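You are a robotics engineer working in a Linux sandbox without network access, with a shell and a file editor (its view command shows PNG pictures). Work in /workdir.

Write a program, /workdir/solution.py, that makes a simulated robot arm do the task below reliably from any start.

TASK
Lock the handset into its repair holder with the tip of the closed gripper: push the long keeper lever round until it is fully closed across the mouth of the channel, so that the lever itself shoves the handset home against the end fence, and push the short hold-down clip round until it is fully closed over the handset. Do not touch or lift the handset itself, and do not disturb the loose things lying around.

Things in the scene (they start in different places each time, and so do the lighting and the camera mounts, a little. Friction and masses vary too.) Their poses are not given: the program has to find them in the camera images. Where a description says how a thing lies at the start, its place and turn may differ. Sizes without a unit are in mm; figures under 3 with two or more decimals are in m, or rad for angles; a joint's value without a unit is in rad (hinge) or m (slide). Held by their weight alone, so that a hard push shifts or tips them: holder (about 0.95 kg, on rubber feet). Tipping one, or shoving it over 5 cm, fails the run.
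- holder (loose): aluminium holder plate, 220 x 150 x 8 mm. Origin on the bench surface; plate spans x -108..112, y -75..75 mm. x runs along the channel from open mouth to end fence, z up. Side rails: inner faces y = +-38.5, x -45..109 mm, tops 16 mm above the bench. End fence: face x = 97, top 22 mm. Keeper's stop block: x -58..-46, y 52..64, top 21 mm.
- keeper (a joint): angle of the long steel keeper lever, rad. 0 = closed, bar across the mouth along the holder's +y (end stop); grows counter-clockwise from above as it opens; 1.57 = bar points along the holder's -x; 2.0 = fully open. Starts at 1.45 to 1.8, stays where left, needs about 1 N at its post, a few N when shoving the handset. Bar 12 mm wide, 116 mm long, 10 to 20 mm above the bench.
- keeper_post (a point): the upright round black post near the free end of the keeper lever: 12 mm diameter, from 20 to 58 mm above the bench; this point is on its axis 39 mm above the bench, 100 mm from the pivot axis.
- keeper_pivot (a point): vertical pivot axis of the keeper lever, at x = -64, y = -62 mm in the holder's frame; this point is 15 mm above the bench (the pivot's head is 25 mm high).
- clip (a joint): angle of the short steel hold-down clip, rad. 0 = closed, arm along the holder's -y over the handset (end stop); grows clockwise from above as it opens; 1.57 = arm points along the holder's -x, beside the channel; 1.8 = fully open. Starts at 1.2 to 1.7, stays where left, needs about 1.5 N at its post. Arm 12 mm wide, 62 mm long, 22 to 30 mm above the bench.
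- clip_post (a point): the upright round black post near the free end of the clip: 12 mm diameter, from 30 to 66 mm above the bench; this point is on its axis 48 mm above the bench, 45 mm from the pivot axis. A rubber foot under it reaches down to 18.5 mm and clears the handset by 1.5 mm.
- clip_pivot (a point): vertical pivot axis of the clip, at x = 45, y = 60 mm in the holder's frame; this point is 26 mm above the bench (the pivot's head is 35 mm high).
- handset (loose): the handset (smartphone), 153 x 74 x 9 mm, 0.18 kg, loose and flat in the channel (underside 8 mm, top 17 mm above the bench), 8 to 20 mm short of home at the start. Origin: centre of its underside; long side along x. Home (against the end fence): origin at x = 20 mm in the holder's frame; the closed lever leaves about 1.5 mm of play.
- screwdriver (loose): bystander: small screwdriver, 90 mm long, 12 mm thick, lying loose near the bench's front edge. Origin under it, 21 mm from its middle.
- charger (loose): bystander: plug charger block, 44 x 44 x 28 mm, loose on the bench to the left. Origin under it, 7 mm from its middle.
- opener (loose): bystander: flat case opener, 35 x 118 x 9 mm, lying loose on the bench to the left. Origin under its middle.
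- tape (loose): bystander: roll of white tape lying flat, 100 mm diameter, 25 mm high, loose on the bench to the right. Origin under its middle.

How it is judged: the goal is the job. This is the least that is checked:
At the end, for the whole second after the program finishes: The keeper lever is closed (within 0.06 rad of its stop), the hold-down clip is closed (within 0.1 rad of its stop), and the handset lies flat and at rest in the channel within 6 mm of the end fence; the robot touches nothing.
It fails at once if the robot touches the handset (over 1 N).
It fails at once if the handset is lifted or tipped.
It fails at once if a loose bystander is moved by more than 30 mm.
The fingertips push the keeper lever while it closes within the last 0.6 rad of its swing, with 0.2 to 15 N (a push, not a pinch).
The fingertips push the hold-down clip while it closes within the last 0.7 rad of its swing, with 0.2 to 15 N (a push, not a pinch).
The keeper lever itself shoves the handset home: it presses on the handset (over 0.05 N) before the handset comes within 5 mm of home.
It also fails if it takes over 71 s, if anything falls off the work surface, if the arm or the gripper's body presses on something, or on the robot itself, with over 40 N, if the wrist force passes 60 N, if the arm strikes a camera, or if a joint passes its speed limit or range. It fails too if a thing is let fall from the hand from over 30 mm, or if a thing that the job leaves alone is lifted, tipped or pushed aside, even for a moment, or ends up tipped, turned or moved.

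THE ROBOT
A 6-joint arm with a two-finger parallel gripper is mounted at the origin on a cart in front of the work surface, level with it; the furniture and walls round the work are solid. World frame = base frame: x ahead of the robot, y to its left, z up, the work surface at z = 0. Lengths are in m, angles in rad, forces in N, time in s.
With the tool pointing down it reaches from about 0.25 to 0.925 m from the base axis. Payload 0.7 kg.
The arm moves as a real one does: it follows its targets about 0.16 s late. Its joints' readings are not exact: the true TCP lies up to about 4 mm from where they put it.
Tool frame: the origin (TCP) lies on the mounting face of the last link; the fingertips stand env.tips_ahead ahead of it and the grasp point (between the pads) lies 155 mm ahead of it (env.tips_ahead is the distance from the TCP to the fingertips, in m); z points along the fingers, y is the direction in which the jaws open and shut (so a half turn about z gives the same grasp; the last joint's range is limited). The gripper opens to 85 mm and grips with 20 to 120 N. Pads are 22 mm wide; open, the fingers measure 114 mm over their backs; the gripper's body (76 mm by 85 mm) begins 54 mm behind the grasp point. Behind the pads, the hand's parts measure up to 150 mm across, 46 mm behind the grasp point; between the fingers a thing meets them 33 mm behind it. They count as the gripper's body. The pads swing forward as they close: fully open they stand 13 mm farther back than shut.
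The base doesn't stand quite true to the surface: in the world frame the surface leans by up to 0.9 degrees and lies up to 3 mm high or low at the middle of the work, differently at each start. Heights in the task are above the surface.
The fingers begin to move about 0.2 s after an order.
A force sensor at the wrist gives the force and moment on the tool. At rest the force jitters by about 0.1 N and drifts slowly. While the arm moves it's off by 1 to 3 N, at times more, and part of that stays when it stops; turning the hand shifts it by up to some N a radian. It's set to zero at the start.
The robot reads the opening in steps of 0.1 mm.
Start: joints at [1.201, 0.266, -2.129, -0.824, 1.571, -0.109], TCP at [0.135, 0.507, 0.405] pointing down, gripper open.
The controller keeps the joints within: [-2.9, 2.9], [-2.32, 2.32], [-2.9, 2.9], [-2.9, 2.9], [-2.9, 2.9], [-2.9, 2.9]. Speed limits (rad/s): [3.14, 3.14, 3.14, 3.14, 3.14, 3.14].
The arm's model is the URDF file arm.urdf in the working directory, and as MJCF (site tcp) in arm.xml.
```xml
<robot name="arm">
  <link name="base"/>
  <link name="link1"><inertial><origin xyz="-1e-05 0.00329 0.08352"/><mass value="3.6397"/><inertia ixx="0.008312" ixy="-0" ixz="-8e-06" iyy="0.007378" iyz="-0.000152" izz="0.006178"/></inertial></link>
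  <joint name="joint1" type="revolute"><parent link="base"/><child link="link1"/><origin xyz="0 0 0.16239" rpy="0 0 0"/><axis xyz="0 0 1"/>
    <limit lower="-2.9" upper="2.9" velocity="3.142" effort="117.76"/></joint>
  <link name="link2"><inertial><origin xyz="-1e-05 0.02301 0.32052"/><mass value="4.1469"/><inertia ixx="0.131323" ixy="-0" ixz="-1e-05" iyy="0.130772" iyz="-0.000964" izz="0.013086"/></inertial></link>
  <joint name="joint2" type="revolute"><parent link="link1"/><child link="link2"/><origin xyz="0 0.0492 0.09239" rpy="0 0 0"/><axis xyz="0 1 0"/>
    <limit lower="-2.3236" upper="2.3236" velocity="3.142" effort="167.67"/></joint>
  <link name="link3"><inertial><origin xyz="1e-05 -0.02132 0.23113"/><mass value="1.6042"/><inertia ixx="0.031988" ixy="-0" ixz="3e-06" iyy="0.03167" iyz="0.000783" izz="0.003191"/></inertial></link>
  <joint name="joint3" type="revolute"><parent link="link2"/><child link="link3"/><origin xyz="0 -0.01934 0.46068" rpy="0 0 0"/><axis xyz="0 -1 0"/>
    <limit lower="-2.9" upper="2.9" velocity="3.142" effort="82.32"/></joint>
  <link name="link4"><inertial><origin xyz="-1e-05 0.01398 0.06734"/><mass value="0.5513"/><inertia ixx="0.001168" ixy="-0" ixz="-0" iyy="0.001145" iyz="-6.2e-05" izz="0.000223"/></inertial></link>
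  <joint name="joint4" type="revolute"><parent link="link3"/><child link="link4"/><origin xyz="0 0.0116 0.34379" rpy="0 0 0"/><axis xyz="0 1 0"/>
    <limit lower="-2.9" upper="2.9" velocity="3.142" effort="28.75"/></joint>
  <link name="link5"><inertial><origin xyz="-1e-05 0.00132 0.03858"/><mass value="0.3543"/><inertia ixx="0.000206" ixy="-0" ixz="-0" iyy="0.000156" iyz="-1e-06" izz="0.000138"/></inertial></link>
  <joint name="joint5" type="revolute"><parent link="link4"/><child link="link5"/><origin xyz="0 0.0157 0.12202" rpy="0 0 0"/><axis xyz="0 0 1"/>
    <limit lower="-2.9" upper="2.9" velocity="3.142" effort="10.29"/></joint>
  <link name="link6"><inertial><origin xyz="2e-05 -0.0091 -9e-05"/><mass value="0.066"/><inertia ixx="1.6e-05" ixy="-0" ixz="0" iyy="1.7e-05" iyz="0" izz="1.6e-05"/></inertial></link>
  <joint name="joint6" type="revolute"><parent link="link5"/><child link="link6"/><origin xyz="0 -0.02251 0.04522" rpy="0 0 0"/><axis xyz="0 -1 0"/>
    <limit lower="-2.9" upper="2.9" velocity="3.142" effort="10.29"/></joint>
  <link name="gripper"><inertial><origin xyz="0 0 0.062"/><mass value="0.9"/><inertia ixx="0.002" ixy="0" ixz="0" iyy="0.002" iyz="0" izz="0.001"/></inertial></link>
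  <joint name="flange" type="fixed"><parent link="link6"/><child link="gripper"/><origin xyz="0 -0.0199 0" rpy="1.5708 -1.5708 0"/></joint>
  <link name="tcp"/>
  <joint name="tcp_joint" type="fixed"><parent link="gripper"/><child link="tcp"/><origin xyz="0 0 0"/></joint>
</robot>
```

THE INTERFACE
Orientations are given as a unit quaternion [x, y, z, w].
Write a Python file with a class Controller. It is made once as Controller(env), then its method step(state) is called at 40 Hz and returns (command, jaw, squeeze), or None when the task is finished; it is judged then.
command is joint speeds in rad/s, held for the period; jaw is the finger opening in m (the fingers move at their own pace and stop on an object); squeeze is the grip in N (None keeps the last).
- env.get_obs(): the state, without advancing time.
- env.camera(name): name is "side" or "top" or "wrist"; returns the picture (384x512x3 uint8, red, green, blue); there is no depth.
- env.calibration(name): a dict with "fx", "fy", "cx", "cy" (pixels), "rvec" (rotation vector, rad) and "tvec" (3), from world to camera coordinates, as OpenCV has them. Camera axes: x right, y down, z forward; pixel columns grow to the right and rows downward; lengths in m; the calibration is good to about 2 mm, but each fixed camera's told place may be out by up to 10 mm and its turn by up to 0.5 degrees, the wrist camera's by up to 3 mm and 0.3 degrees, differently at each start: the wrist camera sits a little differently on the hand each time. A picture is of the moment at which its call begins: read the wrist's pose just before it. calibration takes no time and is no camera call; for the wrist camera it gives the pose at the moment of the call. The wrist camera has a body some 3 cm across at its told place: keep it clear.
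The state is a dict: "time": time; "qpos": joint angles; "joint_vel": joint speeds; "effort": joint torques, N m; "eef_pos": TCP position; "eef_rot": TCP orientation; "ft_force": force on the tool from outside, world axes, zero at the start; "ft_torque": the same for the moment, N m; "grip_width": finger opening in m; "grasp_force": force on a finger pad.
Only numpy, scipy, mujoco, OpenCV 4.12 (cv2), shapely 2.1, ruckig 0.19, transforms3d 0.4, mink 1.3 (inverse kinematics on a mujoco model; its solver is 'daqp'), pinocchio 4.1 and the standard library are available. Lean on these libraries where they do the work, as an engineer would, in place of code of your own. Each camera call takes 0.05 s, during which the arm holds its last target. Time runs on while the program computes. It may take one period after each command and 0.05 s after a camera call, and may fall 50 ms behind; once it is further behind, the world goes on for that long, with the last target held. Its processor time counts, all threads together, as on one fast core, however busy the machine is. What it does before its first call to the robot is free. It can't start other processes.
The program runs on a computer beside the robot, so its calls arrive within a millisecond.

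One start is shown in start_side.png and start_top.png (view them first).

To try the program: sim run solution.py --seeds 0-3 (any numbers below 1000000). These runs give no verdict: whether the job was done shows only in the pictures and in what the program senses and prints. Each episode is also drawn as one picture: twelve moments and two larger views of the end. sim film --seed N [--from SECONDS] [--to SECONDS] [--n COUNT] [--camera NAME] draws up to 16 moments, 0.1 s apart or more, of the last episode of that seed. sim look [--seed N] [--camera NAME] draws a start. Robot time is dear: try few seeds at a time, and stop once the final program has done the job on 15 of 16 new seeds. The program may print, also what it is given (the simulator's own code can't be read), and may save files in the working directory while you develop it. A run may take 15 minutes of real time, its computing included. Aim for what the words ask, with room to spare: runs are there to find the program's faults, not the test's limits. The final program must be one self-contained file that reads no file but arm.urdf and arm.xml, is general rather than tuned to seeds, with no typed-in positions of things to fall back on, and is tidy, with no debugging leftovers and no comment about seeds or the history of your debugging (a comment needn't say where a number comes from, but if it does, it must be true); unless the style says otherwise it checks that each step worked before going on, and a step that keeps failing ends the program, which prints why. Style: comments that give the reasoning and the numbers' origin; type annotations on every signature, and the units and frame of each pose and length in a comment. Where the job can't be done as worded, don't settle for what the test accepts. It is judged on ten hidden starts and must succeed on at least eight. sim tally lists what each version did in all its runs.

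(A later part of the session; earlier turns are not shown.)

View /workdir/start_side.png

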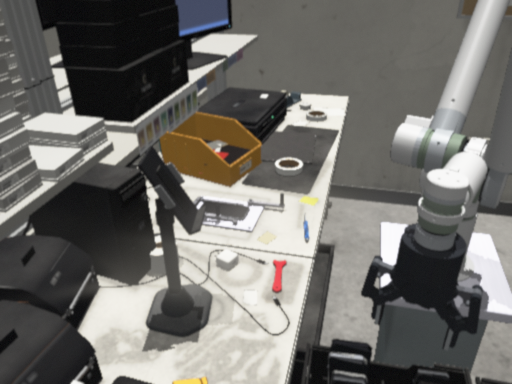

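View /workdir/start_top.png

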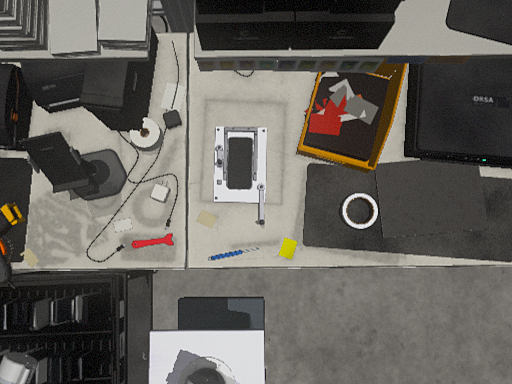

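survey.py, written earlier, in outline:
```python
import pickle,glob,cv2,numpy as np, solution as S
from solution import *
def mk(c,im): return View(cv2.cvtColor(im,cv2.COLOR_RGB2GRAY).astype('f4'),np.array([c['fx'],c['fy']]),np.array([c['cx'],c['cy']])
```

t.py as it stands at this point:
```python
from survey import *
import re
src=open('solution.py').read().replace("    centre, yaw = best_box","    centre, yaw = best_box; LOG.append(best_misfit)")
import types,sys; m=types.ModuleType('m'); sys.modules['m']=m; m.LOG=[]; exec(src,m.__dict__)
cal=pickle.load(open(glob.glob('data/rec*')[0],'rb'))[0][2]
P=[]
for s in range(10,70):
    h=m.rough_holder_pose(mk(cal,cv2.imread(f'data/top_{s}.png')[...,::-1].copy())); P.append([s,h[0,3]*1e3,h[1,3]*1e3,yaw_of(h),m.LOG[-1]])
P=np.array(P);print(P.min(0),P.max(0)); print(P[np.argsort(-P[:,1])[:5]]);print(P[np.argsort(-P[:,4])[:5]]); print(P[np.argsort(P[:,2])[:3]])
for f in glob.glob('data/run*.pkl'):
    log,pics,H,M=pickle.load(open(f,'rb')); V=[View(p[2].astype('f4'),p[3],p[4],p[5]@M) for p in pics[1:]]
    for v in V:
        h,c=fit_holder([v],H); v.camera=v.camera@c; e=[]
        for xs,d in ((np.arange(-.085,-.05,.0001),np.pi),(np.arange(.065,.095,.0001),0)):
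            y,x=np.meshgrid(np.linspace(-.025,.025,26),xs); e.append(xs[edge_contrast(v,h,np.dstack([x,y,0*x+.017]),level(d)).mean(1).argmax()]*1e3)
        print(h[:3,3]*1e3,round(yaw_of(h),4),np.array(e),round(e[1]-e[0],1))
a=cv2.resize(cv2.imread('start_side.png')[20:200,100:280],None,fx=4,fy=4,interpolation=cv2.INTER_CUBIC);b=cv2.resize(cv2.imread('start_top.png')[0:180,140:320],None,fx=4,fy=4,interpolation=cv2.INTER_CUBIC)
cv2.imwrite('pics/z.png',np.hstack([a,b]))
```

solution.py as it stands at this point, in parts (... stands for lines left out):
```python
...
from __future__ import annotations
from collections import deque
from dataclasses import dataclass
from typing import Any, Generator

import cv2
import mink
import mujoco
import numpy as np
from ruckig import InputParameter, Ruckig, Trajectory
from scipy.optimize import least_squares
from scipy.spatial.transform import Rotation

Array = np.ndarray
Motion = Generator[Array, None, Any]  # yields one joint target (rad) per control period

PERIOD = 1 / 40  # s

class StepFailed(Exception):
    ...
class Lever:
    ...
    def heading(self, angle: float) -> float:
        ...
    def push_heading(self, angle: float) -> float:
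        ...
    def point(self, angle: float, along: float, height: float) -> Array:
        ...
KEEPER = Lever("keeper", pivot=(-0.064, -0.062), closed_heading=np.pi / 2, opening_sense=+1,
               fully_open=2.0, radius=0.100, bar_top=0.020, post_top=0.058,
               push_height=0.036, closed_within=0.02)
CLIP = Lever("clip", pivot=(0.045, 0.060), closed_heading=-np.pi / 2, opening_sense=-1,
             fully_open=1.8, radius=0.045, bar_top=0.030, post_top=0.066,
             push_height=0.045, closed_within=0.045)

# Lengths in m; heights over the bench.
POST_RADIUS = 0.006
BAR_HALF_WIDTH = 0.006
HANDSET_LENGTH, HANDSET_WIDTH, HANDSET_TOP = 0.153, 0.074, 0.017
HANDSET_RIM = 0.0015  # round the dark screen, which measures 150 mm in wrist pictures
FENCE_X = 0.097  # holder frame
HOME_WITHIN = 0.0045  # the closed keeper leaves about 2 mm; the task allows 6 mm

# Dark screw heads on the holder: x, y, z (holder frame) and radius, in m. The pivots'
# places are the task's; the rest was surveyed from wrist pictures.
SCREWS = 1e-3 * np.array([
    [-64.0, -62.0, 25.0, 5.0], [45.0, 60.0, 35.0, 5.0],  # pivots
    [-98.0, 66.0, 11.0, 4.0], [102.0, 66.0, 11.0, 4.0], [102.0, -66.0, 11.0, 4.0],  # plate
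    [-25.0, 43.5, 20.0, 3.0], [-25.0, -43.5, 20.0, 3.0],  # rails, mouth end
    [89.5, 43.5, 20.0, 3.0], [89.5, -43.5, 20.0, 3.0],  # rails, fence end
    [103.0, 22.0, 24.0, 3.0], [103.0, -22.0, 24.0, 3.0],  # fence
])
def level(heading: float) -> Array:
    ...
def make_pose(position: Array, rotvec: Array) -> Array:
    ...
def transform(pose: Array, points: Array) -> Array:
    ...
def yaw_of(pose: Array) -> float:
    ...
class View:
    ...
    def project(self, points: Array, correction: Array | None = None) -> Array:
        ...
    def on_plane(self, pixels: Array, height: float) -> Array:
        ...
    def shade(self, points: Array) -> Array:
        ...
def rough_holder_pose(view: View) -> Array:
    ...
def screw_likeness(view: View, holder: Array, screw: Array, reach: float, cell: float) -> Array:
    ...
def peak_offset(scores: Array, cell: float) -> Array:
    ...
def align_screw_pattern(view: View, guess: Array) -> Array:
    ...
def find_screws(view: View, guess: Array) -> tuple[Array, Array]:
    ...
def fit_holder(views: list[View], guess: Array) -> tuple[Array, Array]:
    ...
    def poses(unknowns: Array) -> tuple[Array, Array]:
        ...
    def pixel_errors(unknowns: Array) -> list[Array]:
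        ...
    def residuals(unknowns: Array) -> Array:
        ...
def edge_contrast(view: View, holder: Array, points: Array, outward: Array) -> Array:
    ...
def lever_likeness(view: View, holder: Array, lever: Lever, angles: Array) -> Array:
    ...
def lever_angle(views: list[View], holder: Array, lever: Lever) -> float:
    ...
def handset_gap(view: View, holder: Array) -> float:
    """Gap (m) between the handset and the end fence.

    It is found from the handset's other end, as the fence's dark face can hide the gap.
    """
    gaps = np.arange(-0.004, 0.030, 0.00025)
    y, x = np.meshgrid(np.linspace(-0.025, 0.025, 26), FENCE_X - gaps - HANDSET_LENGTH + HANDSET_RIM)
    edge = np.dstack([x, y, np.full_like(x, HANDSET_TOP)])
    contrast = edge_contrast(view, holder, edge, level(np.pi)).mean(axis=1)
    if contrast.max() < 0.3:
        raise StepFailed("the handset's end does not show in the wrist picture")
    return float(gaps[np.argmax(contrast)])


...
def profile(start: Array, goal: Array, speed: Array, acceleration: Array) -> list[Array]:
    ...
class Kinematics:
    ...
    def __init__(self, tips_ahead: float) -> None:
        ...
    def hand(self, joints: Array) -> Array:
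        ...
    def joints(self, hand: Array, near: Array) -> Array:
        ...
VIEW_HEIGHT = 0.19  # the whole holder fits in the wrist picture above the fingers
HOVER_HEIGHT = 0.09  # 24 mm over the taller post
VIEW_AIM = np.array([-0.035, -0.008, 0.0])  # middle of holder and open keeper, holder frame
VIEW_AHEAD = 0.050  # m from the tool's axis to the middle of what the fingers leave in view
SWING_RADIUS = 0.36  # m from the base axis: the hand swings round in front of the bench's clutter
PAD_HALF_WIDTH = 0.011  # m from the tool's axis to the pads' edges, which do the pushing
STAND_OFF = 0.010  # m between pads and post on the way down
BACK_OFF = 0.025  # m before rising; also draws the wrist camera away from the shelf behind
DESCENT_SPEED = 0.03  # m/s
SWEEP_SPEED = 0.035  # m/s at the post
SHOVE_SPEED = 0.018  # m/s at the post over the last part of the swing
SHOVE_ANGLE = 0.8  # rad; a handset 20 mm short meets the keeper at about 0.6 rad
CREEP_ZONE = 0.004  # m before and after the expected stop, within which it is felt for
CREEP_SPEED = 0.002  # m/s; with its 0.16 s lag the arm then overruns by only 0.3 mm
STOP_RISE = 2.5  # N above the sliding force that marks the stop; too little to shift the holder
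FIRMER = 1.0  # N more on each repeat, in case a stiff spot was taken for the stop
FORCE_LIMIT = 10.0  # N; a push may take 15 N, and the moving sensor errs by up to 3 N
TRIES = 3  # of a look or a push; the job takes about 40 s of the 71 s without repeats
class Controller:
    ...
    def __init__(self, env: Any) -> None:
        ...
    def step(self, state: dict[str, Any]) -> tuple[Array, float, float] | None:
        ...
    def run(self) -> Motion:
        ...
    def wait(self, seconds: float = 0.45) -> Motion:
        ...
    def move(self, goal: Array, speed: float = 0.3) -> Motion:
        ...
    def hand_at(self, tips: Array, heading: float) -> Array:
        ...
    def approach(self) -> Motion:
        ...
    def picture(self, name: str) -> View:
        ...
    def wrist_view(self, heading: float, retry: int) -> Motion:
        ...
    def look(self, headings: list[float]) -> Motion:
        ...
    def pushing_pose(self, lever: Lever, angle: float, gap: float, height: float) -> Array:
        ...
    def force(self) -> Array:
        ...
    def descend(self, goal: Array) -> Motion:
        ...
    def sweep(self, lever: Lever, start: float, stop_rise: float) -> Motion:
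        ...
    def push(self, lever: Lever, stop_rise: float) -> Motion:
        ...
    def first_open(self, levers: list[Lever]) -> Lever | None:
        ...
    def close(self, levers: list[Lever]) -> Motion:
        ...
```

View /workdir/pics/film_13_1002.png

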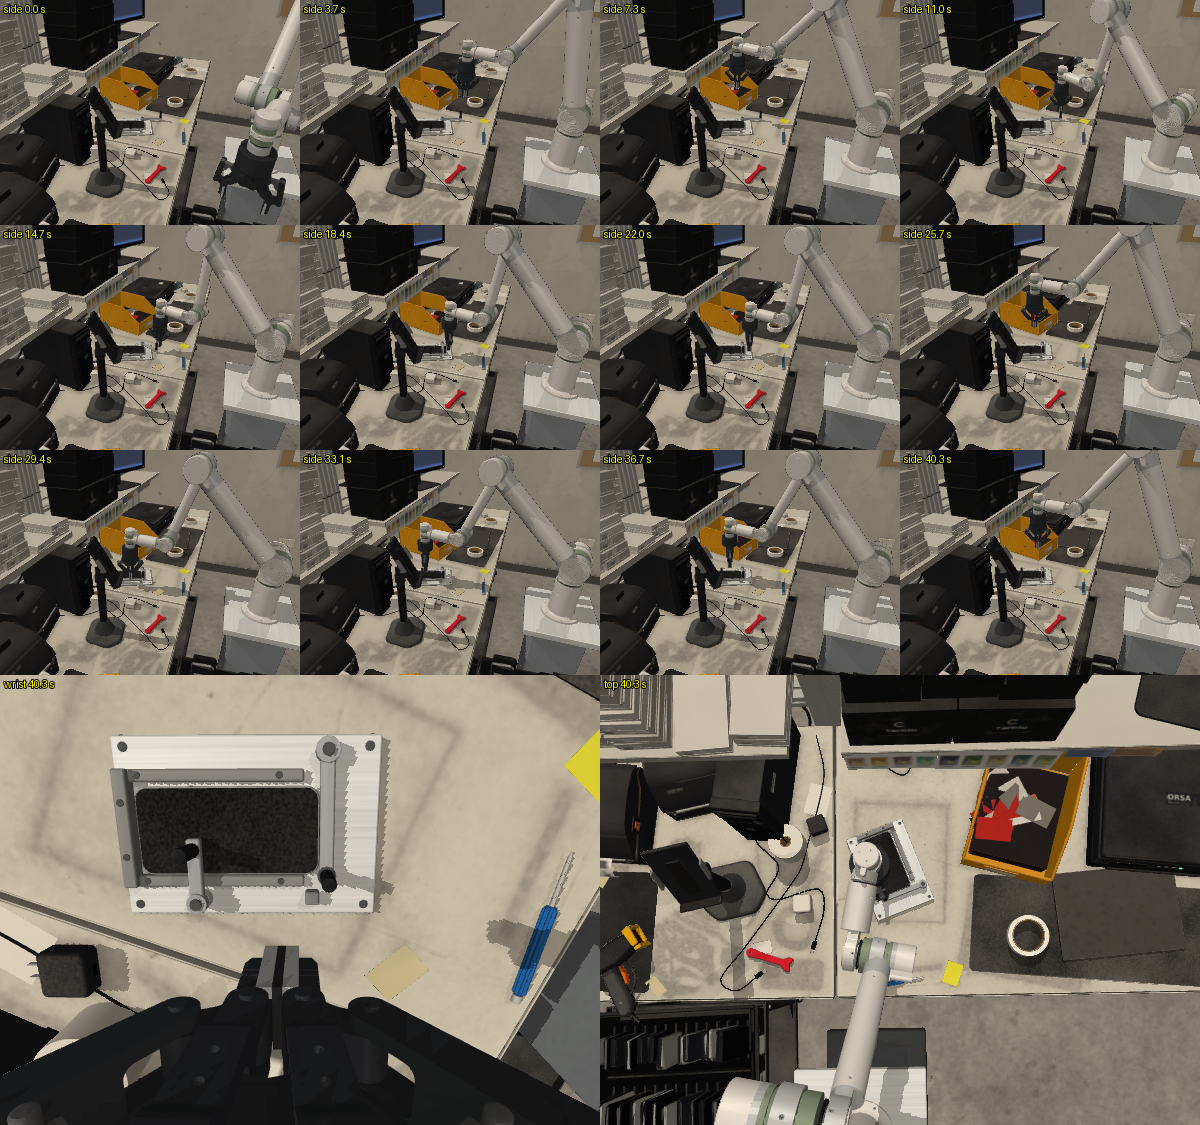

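```bash
cd /workdir; sim run solution.py --seeds 1004-1009 | grep -v drawn
```

```text
seed 1004: ran (40.12 s, 0.32 s of it while the program computed)
  peaks (forces smoothed over 0.04 s; joint_speed as a share of its limit): {'wrist_N': 7.26, 'joint_speed': 0.55}
  printed:
     7.6 s: keeper 1.578 rad, clip 1.362 rad, handset 17.8 mm from the fence
    25.3 s: keeper 0.006 rad, clip 1.362 rad, handset 1.3 mm from the fence
    38.7 s: keeper 0.006 rad, clip 0.006 rad, handset 1.3 mm from the fence
    Done: the keeper and the clip are closed and the handset is home.
seed 1005: ran (40.26 s, 0.31 s of it while the program computed)
  peaks (forces smoothed over 0.04 s; joint_speed as a share of its limit): {'wrist_N': 6.2, 'joint_speed': 0.55}
  printed:
     7.8 s: keeper 1.714 rad, clip 1.374 rad, handset 9.8 mm from the fence
    25.7 s: keeper 0.006 rad, clip 1.374 rad, handset 1.0 mm from the fence
    38.8 s: keeper 0.006 rad, clip 0.010 rad, handset 1.3 mm from the fence
    Done: the keeper and the clip are closed and the handset is home.
seed 1006: ran (40.13 s, 0.33 s of it while the program computed)
  peaks (forces smoothed over 0.04 s; joint_speed as a share of its limit): {'wrist_N': 6.44, 'joint_speed': 0.55}
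  printed:
     7.8 s: keeper 1.514 rad, clip 1.522 rad, handset 7.8 mm from the fence
    25.3 s: keeper 0.006 rad, clip 1.522 rad, handset 1.3 mm from the fence
    38.7 s: keeper 0.006 rad, clip -0.010 rad, handset 1.3 mm from the fence
    Done: the keeper and the clip are closed and the handset is home.
seed 1007: ran (40.48 s, 0.33 s of it while the program computed)
  peaks (forces smoothed over 0.04 s; joint_speed as a share of its limit): {'wrist_N': 7.08, 'joint_speed': 0.55}
  printed:
     7.7 s: keeper 1.682 rad, clip 1.686 rad, handset 17.3 mm from the fence
    25.4 s: keeper 0.010 rad, clip 1.686 rad, handset 1.3 mm from the fence
    39.0 s: keeper 0.010 rad, clip -0.006 rad, handset 1.5 mm from the fence
    Done: the keeper and the clip are closed and the handset is home.
seed 1008: ran (40.66 s, 0.31 s of it while the program computed)
  peaks (forces smoothed over 0.04 s; joint_speed as a share of its limit): {'wrist_N': 6.68, 'joint_speed': 0.55}
  printed:
     7.8 s: keeper 1.766 rad, clip 1.246 rad, handset 14.8 mm from the fence
    26.0 s: keeper 0.006 rad, clip 1.242 rad, handset 1.8 mm from the fence
    39.3 s: keeper 0.006 rad, clip -0.002 rad, handset 1.3 mm from the fence
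    Done: the keeper and the clip are closed and the handset is home.
seed 1009: ran (40.03 s, 0.31 s of it while the program computed)
  peaks (forces smoothed over 0.04 s; joint_speed as a share of its limit): {'wrist_N': 6.63, 'joint_speed': 0.55}
  printed:
     7.8 s: keeper 1.470 rad, clip 1.286 rad, handset 9.5 mm from the fence
    25.3 s: keeper 0.002 rad, clip 1.282 rad, handset 0.8 mm from the fence
    38.6 s: keeper 0.006 rad, clip -0.014 rad, handset 0.8 mm from the fence
    Done: the keeper and the clip are closed and the handset is home.
6 run
```

```bash
cd /workdir; sim run solution.py --seeds 1010-1015 | grep -v drawn; sim tally; python3 - <<'E'
import cv2,glob,numpy as np
ims=[]
for s in range(1000,1016):
    im=cv2.imread(glob.glob(f'pics/film_*_{s}.png')[0])[700:960,70:470].copy(); cv2.putText(im,str(s),(5,15),0,.5,(0,0,255)); ims.append(im)
cv2.imwrite('pics/z.png',np.vstack([np.hstack(ims[i:i+4]) for i in range(0,16,4)]))
E
```

View /workdir/pics/z.png

```text
seed 1010: ran (40.07 s, 0.32 s of it while the program computed)
  peaks (forces smoothed over 0.04 s; joint_speed as a share of its limit): {'wrist_N': 6.45, 'joint_speed': 0.55}
  printed:
     7.5 s: keeper 1.594 rad, clip 1.610 rad, handset 9.5 mm from the fence
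    25.0 s: keeper 0.006 rad, clip 1.662 rad, handset 0.8 mm from the fence
    38.7 s: keeper 0.006 rad, clip 0.006 rad, handset 1.0 mm from the fence
    Done: the keeper and the clip are closed and the handset is home.
seed 1011: ran (42.3 s, 0.45 s of it while the program computed)
  peaks (forces smoothed over 0.04 s; joint_speed as a share of its limit): {'wrist_N': 7.29, 'joint_speed': 0.55}
  printed:
     7.6 s: keeper 1.802 rad, clip 1.470 rad, handset 19.3 mm from the fence
    26.0 s: keeper 0.006 rad, clip 1.470 rad, handset 4.5 mm from the fence
    26.7 s: keeper 0.006 rad, clip 1.470 rad, handset 1.5 mm from the fence
    40.2 s: keeper 0.002 rad, clip 0.010 rad, handset 4.5 mm from the fence
    40.9 s: keeper 0.002 rad, clip 0.010 rad, handset 4.3 mm from the fence
    Done: the keeper and the clip are closed and the handset is home.
seed 1012: ran (39.8 s, 0.33 s of it while the program computed)
  peaks (forces smoothed over 0.04 s; joint_speed as a share of its limit): {'wrist_N': 6.43, 'joint_speed': 0.54}
  printed:
     7.8 s: keeper 1.478 rad, clip 1.258 rad, handset 15.0 mm from the fence
    25.1 s: keeper 0.006 rad, clip 1.254 rad, handset 1.5 mm from the fence
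    38.4 s: keeper 0.006 rad, clip 0.018 rad, handset 1.0 mm from the fence
    Done: the keeper and the clip are closed and the handset is home.
seed 1013: ran (39.63 s, 0.3 s of it while the program computed)
  peaks (forces smoothed over 0.04 s; joint_speed as a share of its limit): {'wrist_N': 7.33, 'joint_speed': 0.55}
  printed:
     7.5 s: keeper 1.474 rad, clip 1.554 rad, handset 18.3 mm from the fence
    24.8 s: keeper 0.010 rad, clip 1.514 rad, handset 1.3 mm from the fence
    38.2 s: keeper 0.006 rad, clip -0.014 rad, handset 1.0 mm from the fence
    Done: the keeper and the clip are closed and the handset is home.
seed 1014: ran (40.23 s, 0.28 s of it while the program computed)
  peaks (forces smoothed over 0.04 s; joint_speed as a share of its limit): {'wrist_N': 6.86, 'joint_speed': 0.55}
  printed:
     7.7 s: keeper 1.566 rad, clip 1.486 rad, handset 16.8 mm from the fence
    25.3 s: keeper 0.006 rad, clip 1.482 rad, handset 1.3 mm from the fence
    38.8 s: keeper 0.006 rad, clip -0.006 rad, handset 1.5 mm from the fence
    Done: the keeper and the clip are closed and the handset is home.
seed 1015: ran (39.59 s, 0.32 s of it while the program computed)
  peaks (forces smoothed over 0.04 s; joint_speed as a share of its limit): {'wrist_N': 7.22, 'joint_speed': 0.55}
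  printed:
     7.4 s: keeper 1.562 rad, clip 1.378 rad, handset 19.5 mm from the fence
    24.9 s: keeper 0.002 rad, clip 1.374 rad, handset 2.0 mm from the fence
    38.2 s: keeper 0.002 rad, clip 0.010 rad, handset 1.5 mm from the fence
    Done: the keeper and the clip are closed and the handset is home.
6 run
version 1, probe.py: 1 runs, on seeds 0; peak wrist force 0 N, highest fall 0 mm, largest shift of a thing to be left alone 0 mm
version 2, probe.py: 2 runs, on seeds 23-24; peak wrist force 1 N, highest fall 0 mm, largest shift of a thing to be left alone 0 mm
version 3, dev.py: 2 runs, on seeds 0-1; peak wrist force 7 N, highest fall 0 mm, largest shift of a thing to be left alone 0 mm
version 4, dev.py: 4 runs, on seeds 18,23,31,47; peak wrist force 8 N, highest fall 0 mm, largest shift of a thing to be left alone 0 mm
version 5, solution.py as it stands: 16 runs, on seeds 1000-1015; peak wrist force 8 N, highest fall 0 mm, largest shift of a thing to be left alone 0 mm
```

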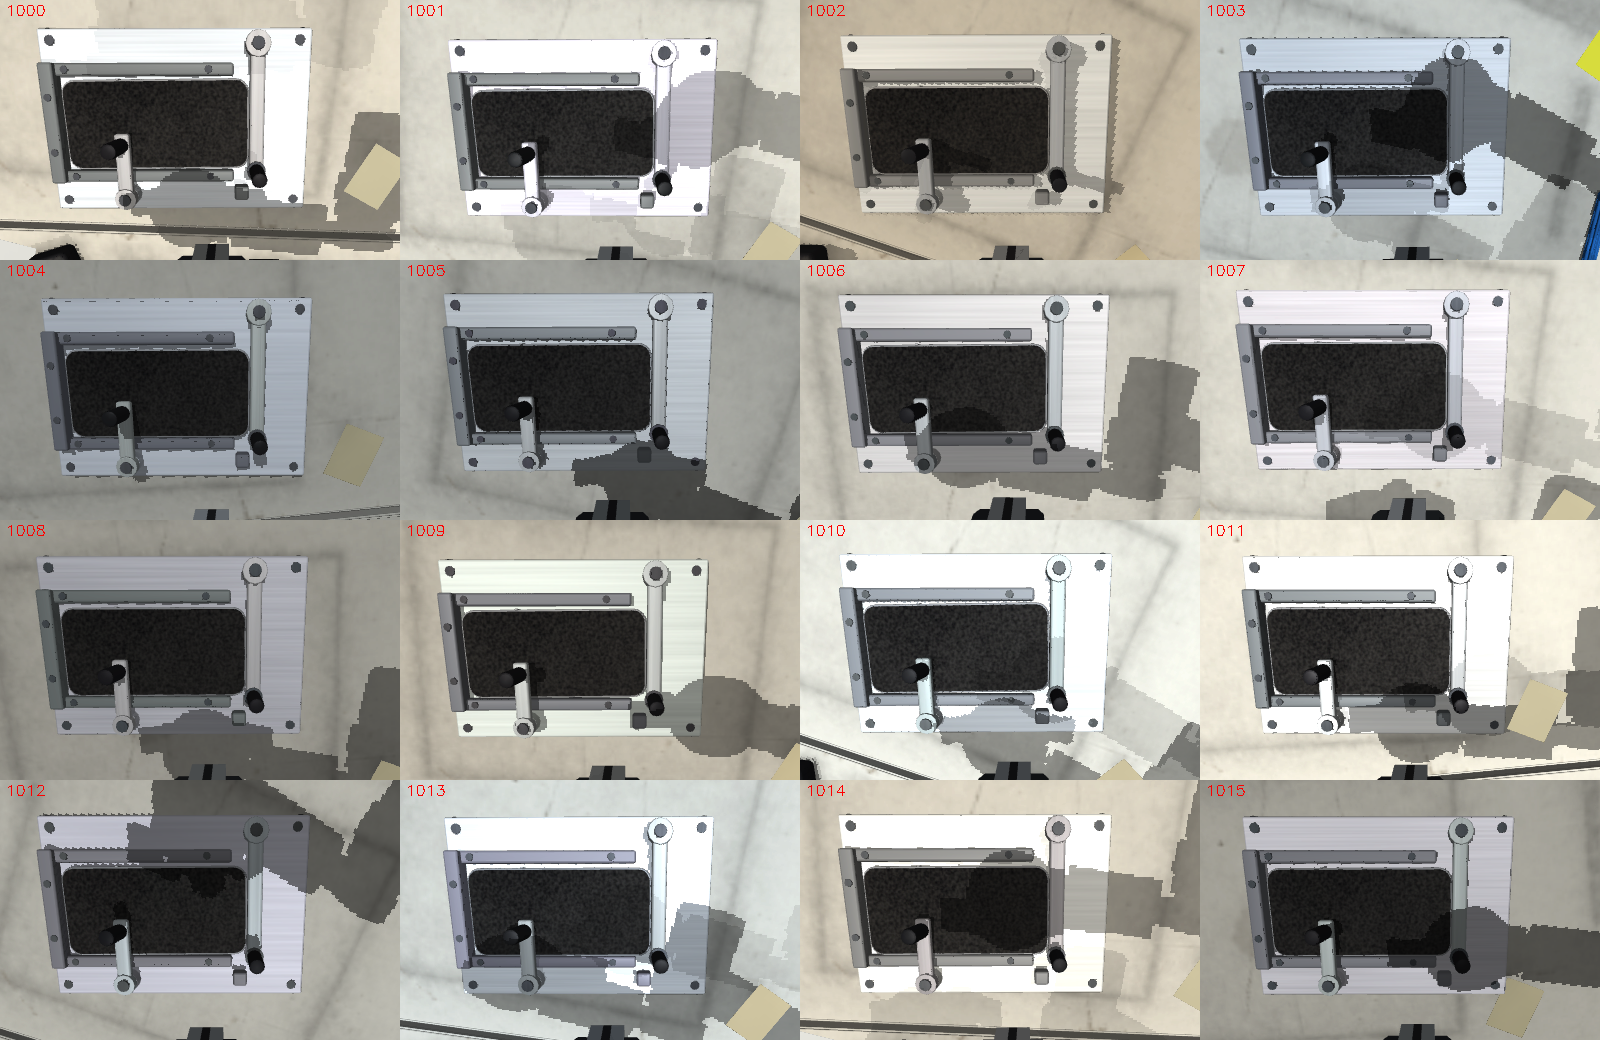

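```bash
cd /workdir; python3 - <<'E'
s=open('solution.py').read()
def r(a,b,n=1):
    global s
    assert s.count(a)==n,a
    s=s.replace(a,b)
r('''    if contrast.max() < 0.3:
        raise StepFailed("the handset's end does not show in the wrist picture")
    return float(gaps[np.argmax(contrast)])
''','''    edges = find_peaks(contrast, height=max(0.3, contrast.max() / 2))[0]
    if len(edges) == 0:
        raise StepFailed("the handset's end does not show in the wrist picture")
    # The screen's edge is the innermost strong one; the closed keeper makes another just beyond.
    return float(gaps[edges[0]])
''')
r("from scipy.spatial","from scipy.signal import find_peaks\nfrom scipy.spatial")
open('solution.py','w').write(s)
E
cat solution.py tail.txt > dev.py; sim run dev.py --seeds 1011 | grep -v drawn
cat > t.py <<'E'
from survey import *
import os
for f in sorted(glob.glob('data/run*.pkl'),key=os.path.getmtime):
    log,pics,H,M=pickle.load(open(f,'rb')); o=[]
    for p in pics[1:]:
        v=View(p[2].astype('f4'),p[3],p[4],p[5]@(M if not o or len(o)<2 else np.eye(4))); h,c=fit_holder([v],H); v.camera=v.camera@c; o.append(handset_gap(v,h)*1e3)
    print(f,np.array(o))
y,x=np.meshgrid(np.linspace(-.025,.025,26),.097-np.arange(-.002,.008,.0005)-.1515)
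print(edge_contrast(v,h,np.dstack([x,y,0*x+.017]),level(np.pi)).mean(1))
E
python3 t.py
```

```text
seed 1011: ran (40.8 s, 0.33 s of it while the program computed)
  peaks (forces smoothed over 0.04 s; joint_speed as a share of its limit): {'wrist_N': 6.67, 'joint_speed': 0.55}
  printed:
     7.6 s: keeper 1.802 rad, clip 1.470 rad, handset 19.3 mm from the fence
    26.0 s: keeper 0.006 rad, clip 1.470 rad, handset 1.5 mm from the fence
    39.4 s: keeper 0.002 rad, clip -0.006 rad, handset 1.5 mm from the fence
    Done: the keeper and the clip are closed and the handset is home.
    data/run_0.590_-0.066.pkl
1 run
data/run_0.672_-0.072.pkl [16.25 16.    1.5   1.25]
data/run_0.564_-0.103.pkl [ 9.75 10.    1.    1.25]
data/run_0.615_-0.061.pkl [11.75 11.75  1.25  1.25]
data/run_0.630_-0.147.pkl [15.   15.25  1.25  1.5 ]
data/run_0.689_-0.098.pkl [13.75 13.75  1.5   1.25]
data/run_0.520_-0.170.pkl [11.5 11.5  1.   1. ]
data/run_0.590_-0.066.pkl [19.  19.   1.5  1.5]
[ 0.03  0.02  0.01  0.03  0.08  0.24  0.39  0.44  0.37  0.24  0.25  0.35  0.47  0.53  0.41  0.24  0.14  0.04  0.   -0.01]
```

```bash
cd /workdir; sed -i 's|height=max(0.3, contrast.max() / 2)|height=max(0.2, contrast.max() / 3)|; s|^HOME_WITHIN = 0.0045|HOME_WITHIN = 0.005|' solution.py
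cat > t.py <<'E'
from survey import *
import os
for f in sorted(glob.glob('data/run*.pkl'),key=os.path.getmtime):
    log,pics,H,M=pickle.load(open(f,'rb')); o=[]
    for p in pics[1:]:
        v=View(p[2].astype('f4'),p[3],p[4],p[5]@(M if len(o)<2 else np.eye(4))); h,c=fit_holder([v],H); v.camera=v.camera@c; g=handset_gap(v,h)
        gs=np.arange(-.004,.03,.00025); y,x=np.meshgrid(np.linspace(-.025,.025,26),.097-gs-.1515); C=edge_contrast(v,h,np.dstack([x,y,0*x+.017]),level(np.pi)).mean(1)
        o.append((round(g*1e3,1),round(float(C[np.argmin(abs(gs-g))]),2),round(float(C[gs<g-.003].max()),2),round(float(lever_likeness(v,h,KEEPER,np.arange(-.1,2,.004)).max()),1),round(float(lever_likeness(v,h,CLIP,np.arange(-.1,2,.004)).max()),1)))
    print(o)
E
python3 t.py
```

```text
[(16.3, 0.52, 0.02, 1.2, 1.3), (16.0, 0.54, 0.02, 1.4, 1.4), (1.5, 0.55, 0.02, 1.5, 1.3), (1.3, 0.52, 0.02, 1.5, 1.4)]
[(9.8, 0.91, 0.02, 1.4, 1.4), (10.0, 0.93, 0.02, 1.3, 1.5), (1.0, 0.75, 0.01, 1.4, 1.4), (1.3, 0.77, 0.04, 1.4, 1.5)]
[(11.8, 0.92, 0.02, 1.2, 1.6), (11.8, 0.85, 0.02, 1.3, 1.6), (1.3, 0.7, 0.02, 1.5, 1.6), (1.3, 0.91, 0.02, 1.5, 1.4)]
[(15.0, 0.91, 0.13, 1.2, 1.5), (15.3, 0.89, 0.03, 1.4, 1.7), (1.3, 0.88, 0.03, 1.5, 1.6), (1.5, 0.86, 0.02, 1.4, 1.7)]
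[(13.8, 0.91, 0.05, 1.3, 1.5), (13.8, 0.93, 0.03, 1.4, 1.6), (1.5, 0.84, 0.03, 1.4, 1.5), (1.3, 0.87, 0.03, 1.5, 1.5)]
[(11.5, 0.79, 0.02, 1.7, 1.5), (11.5, 0.86, 0.02, 1.7, 1.6), (1.0, 0.63, 0.05, 1.7, 1.5), (1.0, 0.72, 0.02, 1.7, 1.4)]
[(19.0, 0.67, 0.02, 1.4, 1.3), (19.0, 0.57, 0.05, 1.5, 1.7), (1.5, 0.47, 0.02, 1.4, 1.4), (1.5, 0.44, 0.03, 1.4, 1.3)]
```

```bash
cd /workdir; sim run solution.py --seeds 2000-2007 | grep -v drawn | grep -v printed | sed 's/(forces.*limit)//'
```

```text
seed 2000: ran (40.02 s, 0.32 s of it while the program computed)
  peaks : {'wrist_N': 6.6, 'joint_speed': 0.55}
     7.5 s: keeper 1.642 rad, clip 1.246 rad, handset 13.3 mm from the fence
    25.4 s: keeper -0.002 rad, clip 1.242 rad, handset 1.3 mm from the fence
    38.6 s: keeper 0.002 rad, clip -0.002 rad, handset 1.3 mm from the fence
    Done: the keeper and the clip are closed and the handset is home.
seed 2001: ran (40.59 s, 0.32 s of it while the program computed)
  peaks : {'wrist_N': 6.7, 'joint_speed': 0.55}
     7.3 s: keeper 1.742 rad, clip 1.670 rad, handset 16.8 mm from the fence
    25.4 s: keeper 0.006 rad, clip 1.666 rad, handset 1.0 mm from the fence
    39.2 s: keeper 0.006 rad, clip -0.010 rad, handset 1.3 mm from the fence
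    Done: the keeper and the clip are closed and the handset is home.
seed 2002: ran (39.85 s, 0.33 s of it while the program computed)
  peaks : {'wrist_N': 6.53, 'joint_speed': 0.55}
     7.5 s: keeper 1.522 rad, clip 1.314 rad, handset 18.0 mm from the fence
    25.1 s: keeper 0.006 rad, clip 1.310 rad, handset 1.3 mm from the fence
    38.4 s: keeper 0.006 rad, clip 0.002 rad, handset 1.5 mm from the fence
    Done: the keeper and the clip are closed and the handset is home.
seed 2003: ran (39.67 s, 0.32 s of it while the program computed)
  peaks : {'wrist_N': 7.22, 'joint_speed': 0.55}
     7.4 s: keeper 1.550 rad, clip 1.570 rad, handset 7.8 mm from the fence
    24.8 s: keeper 0.006 rad, clip 1.562 rad, handset 1.0 mm from the fence
    38.3 s: keeper 0.006 rad, clip -0.018 rad, handset 1.3 mm from the fence
    Done: the keeper and the clip are closed and the handset is home.
seed 2004: ran (39.91 s, 0.31 s of it while the program computed)
  peaks : {'wrist_N': 7.21, 'joint_speed': 0.55}
     7.3 s: keeper 1.514 rad, clip 1.438 rad, handset 12.8 mm from the fence
    24.9 s: keeper 0.002 rad, clip 1.442 rad, handset 0.8 mm from the fence
    38.5 s: keeper 0.002 rad, clip -0.010 rad, handset 0.8 mm from the fence
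    Done: the keeper and the clip are closed and the handset is home.
seed 2005: ran (39.24 s, 0.32 s of it while the program computed)
  peaks : {'wrist_N': 7.21, 'joint_speed': 0.55}
     7.3 s: keeper 1.458 rad, clip 1.386 rad, handset 19.5 mm from the fence
    24.4 s: keeper 0.006 rad, clip 1.386 rad, handset 1.3 mm from the fence
    37.8 s: keeper 0.006 rad, clip -0.018 rad, handset 1.5 mm from the fence
    Done: the keeper and the clip are closed and the handset is home.
seed 2006: ran (41.23 s, 0.33 s of it while the program computed)
  peaks : {'wrist_N': 7.18, 'joint_speed': 0.55}
     7.6 s: keeper 1.790 rad, clip 1.650 rad, handset 16.3 mm from the fence
    26.0 s: keeper 0.002 rad, clip 1.654 rad, handset 1.0 mm from the fence
    39.8 s: keeper 0.002 rad, clip -0.010 rad, handset 1.0 mm from the fence
    Done: the keeper and the clip are closed and the handset is home.
seed 2007: ran (40.0 s, 0.33 s of it while the program computed)
  peaks : {'wrist_N': 5.76, 'joint_speed': 0.55}
     7.6 s: keeper 1.694 rad, clip 1.326 rad, handset 16.3 mm from the fence
    25.5 s: keeper 0.006 rad, clip 1.326 rad, handset 1.5 mm from the fence
    38.6 s: keeper 0.006 rad, clip -0.010 rad, handset 1.5 mm from the fence
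    Done: the keeper and the clip are closed and the handset is home.
8 run
```

```bash
cd /workdir; sim run solution.py --seeds 2008-2015 | grep -v drawn | grep -v printed | sed 's/(forces.*limit)//'; sim tally | tail -3; python3 - <<'E'
import cv2,glob,numpy as np
ims=[]
for s in range(2000,2016):
    im=cv2.imread(glob.glob(f'pics/film_*_{s}.png')[0])[700:960,70:470].copy(); cv2.putText(im,str(s),(5,15),0,.5,(0,0,255)); ims.append(im)
cv2.imwrite('pics/z.png',np.vstack([np.hstack(ims[i:i+4]) for i in range(0,16,4)]))
E
rm -rf dev.py tail.txt t.py g.py r.py plot.py probe.py survey.py data __pycache__; ls
```

View /workdir/pics/z.png

```text
seed 2008: ran (40.11 s, 0.31 s of it while the program computed)
  peaks : {'wrist_N': 7.37, 'joint_speed': 0.55}
     7.7 s: keeper 1.478 rad, clip 1.506 rad, handset 16.5 mm from the fence
    25.1 s: keeper 0.006 rad, clip 1.510 rad, handset 1.5 mm from the fence
    38.7 s: keeper 0.006 rad, clip -0.006 rad, handset 1.3 mm from the fence
    Done: the keeper and the clip are closed and the handset is home.
seed 2009: ran (40.28 s, 0.33 s of it while the program computed)
  peaks : {'wrist_N': 7.54, 'joint_speed': 0.55}
     7.4 s: keeper 1.710 rad, clip 1.270 rad, handset 15.5 mm from the fence
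    25.6 s: keeper 0.002 rad, clip 1.262 rad, handset 1.0 mm from the fence
    38.9 s: keeper 0.006 rad, clip -0.014 rad, handset 1.5 mm from the fence
    Done: the keeper and the clip are closed and the handset is home.
seed 2010: ran (39.68 s, 0.3 s of it while the program computed)
  peaks : {'wrist_N': 7.36, 'joint_speed': 0.55}
     7.6 s: keeper 1.522 rad, clip 1.350 rad, handset 9.0 mm from the fence
    25.2 s: keeper 0.006 rad, clip 1.346 rad, handset 1.5 mm from the fence
    38.3 s: keeper 0.006 rad, clip 0.006 rad, handset 1.0 mm from the fence
    Done: the keeper and the clip are closed and the handset is home.
seed 2011: ran (40.06 s, 0.31 s of it while the program computed)
  peaks : {'wrist_N': 4.92, 'joint_speed': 0.55}
     7.8 s: keeper 1.574 rad, clip 1.270 rad, handset 18.5 mm from the fence
    25.4 s: keeper 0.006 rad, clip 1.274 rad, handset 1.3 mm from the fence
    38.6 s: keeper 0.006 rad, clip 0.002 rad, handset 1.3 mm from the fence
    Done: the keeper and the clip are closed and the handset is home.
seed 2012: ran (40.22 s, 0.32 s of it while the program computed)
  peaks : {'wrist_N': 6.97, 'joint_speed': 0.55}
     7.7 s: keeper 1.466 rad, clip 1.514 rad, handset 9.3 mm from the fence
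    25.1 s: keeper -0.006 rad, clip 1.518 rad, handset 1.5 mm from the fence
    38.8 s: keeper 0.002 rad, clip 0.010 rad, handset 1.0 mm from the fence
    Done: the keeper and the clip are closed and the handset is home.
seed 2013: ran (41.13 s, 0.3 s of it while the program computed)
  peaks : {'wrist_N': 7.12, 'joint_speed': 0.55}
     7.6 s: keeper 1.750 rad, clip 1.514 rad, handset 12.3 mm from the fence
    26.1 s: keeper 0.006 rad, clip 1.510 rad, handset 1.3 mm from the fence
    39.7 s: keeper 0.006 rad, clip -0.010 rad, handset 1.0 mm from the fence
    Done: the keeper and the clip are closed and the handset is home.
seed 2014: ran (40.41 s, 0.31 s of it while the program computed)
  peaks : {'wrist_N': 7.29, 'joint_speed': 0.55}
     7.5 s: keeper 1.722 rad, clip 1.458 rad, handset 17.3 mm from the fence
    25.5 s: keeper 0.006 rad, clip 1.466 rad, handset 1.8 mm from the fence
    39.0 s: keeper 0.002 rad, clip -0.010 rad, handset 1.5 mm from the fence
    Done: the keeper and the clip are closed and the handset is home.
seed 2015: ran (40.27 s, 0.32 s of it while the program computed)
  peaks : {'wrist_N': 5.78, 'joint_speed': 0.55}
     7.3 s: keeper 1.626 rad, clip 1.578 rad, handset 13.3 mm from the fence
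    25.1 s: keeper 0.002 rad, clip 1.586 rad, handset 1.3 mm from the fence
    38.9 s: keeper 0.002 rad, clip -0.018 rad, handset 1.3 mm from the fence
    Done: the keeper and the clip are closed and the handset is home.
8 run
version 5, solution.py: 16 runs, on seeds 1000-1015; peak wrist force 8 N, highest fall 0 mm, largest shift of a thing to be left alone 0 mm
version 6, dev.py: 1 runs, on seeds 1011; peak wrist force 7 N, highest fall 0 mm, largest shift of a thing to be left alone 0 mm
version 7, solution.py as it stands: 16 runs, on seeds 2000-2015; peak wrist force 8 N, highest fall 0 mm, largest shift of a thing to be left alone 0 mm
arm.urdf
arm.xml
pics
solution.py
start_side.png
start_top.png
```

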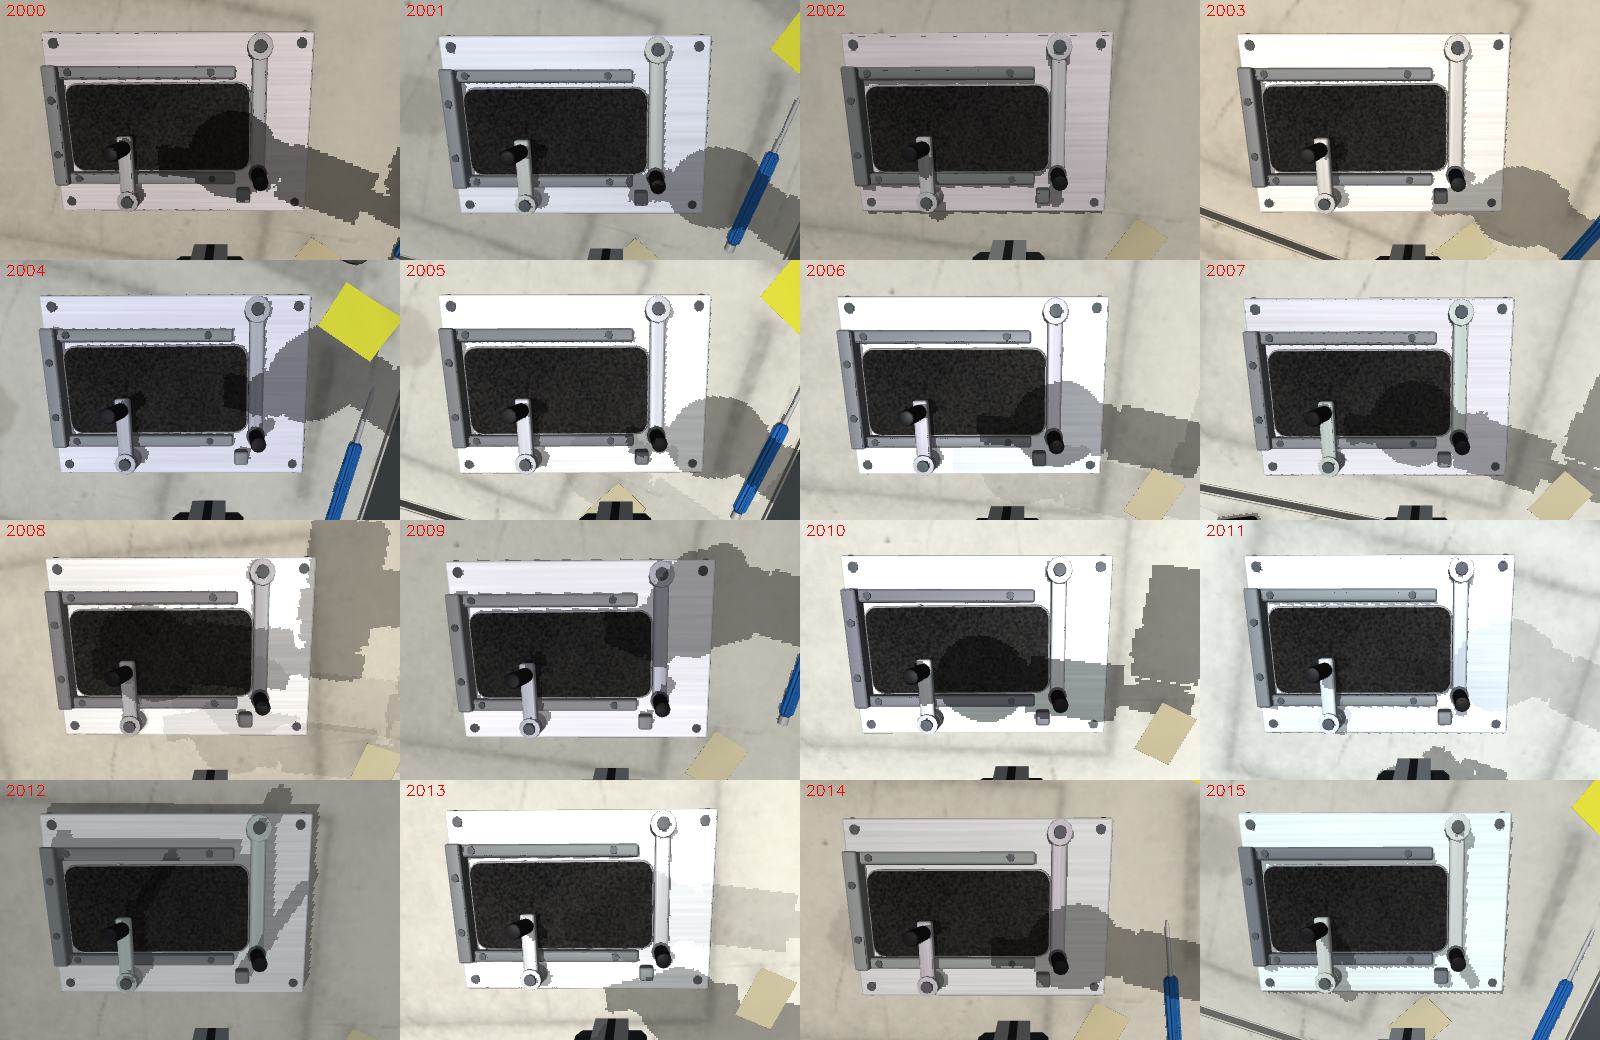

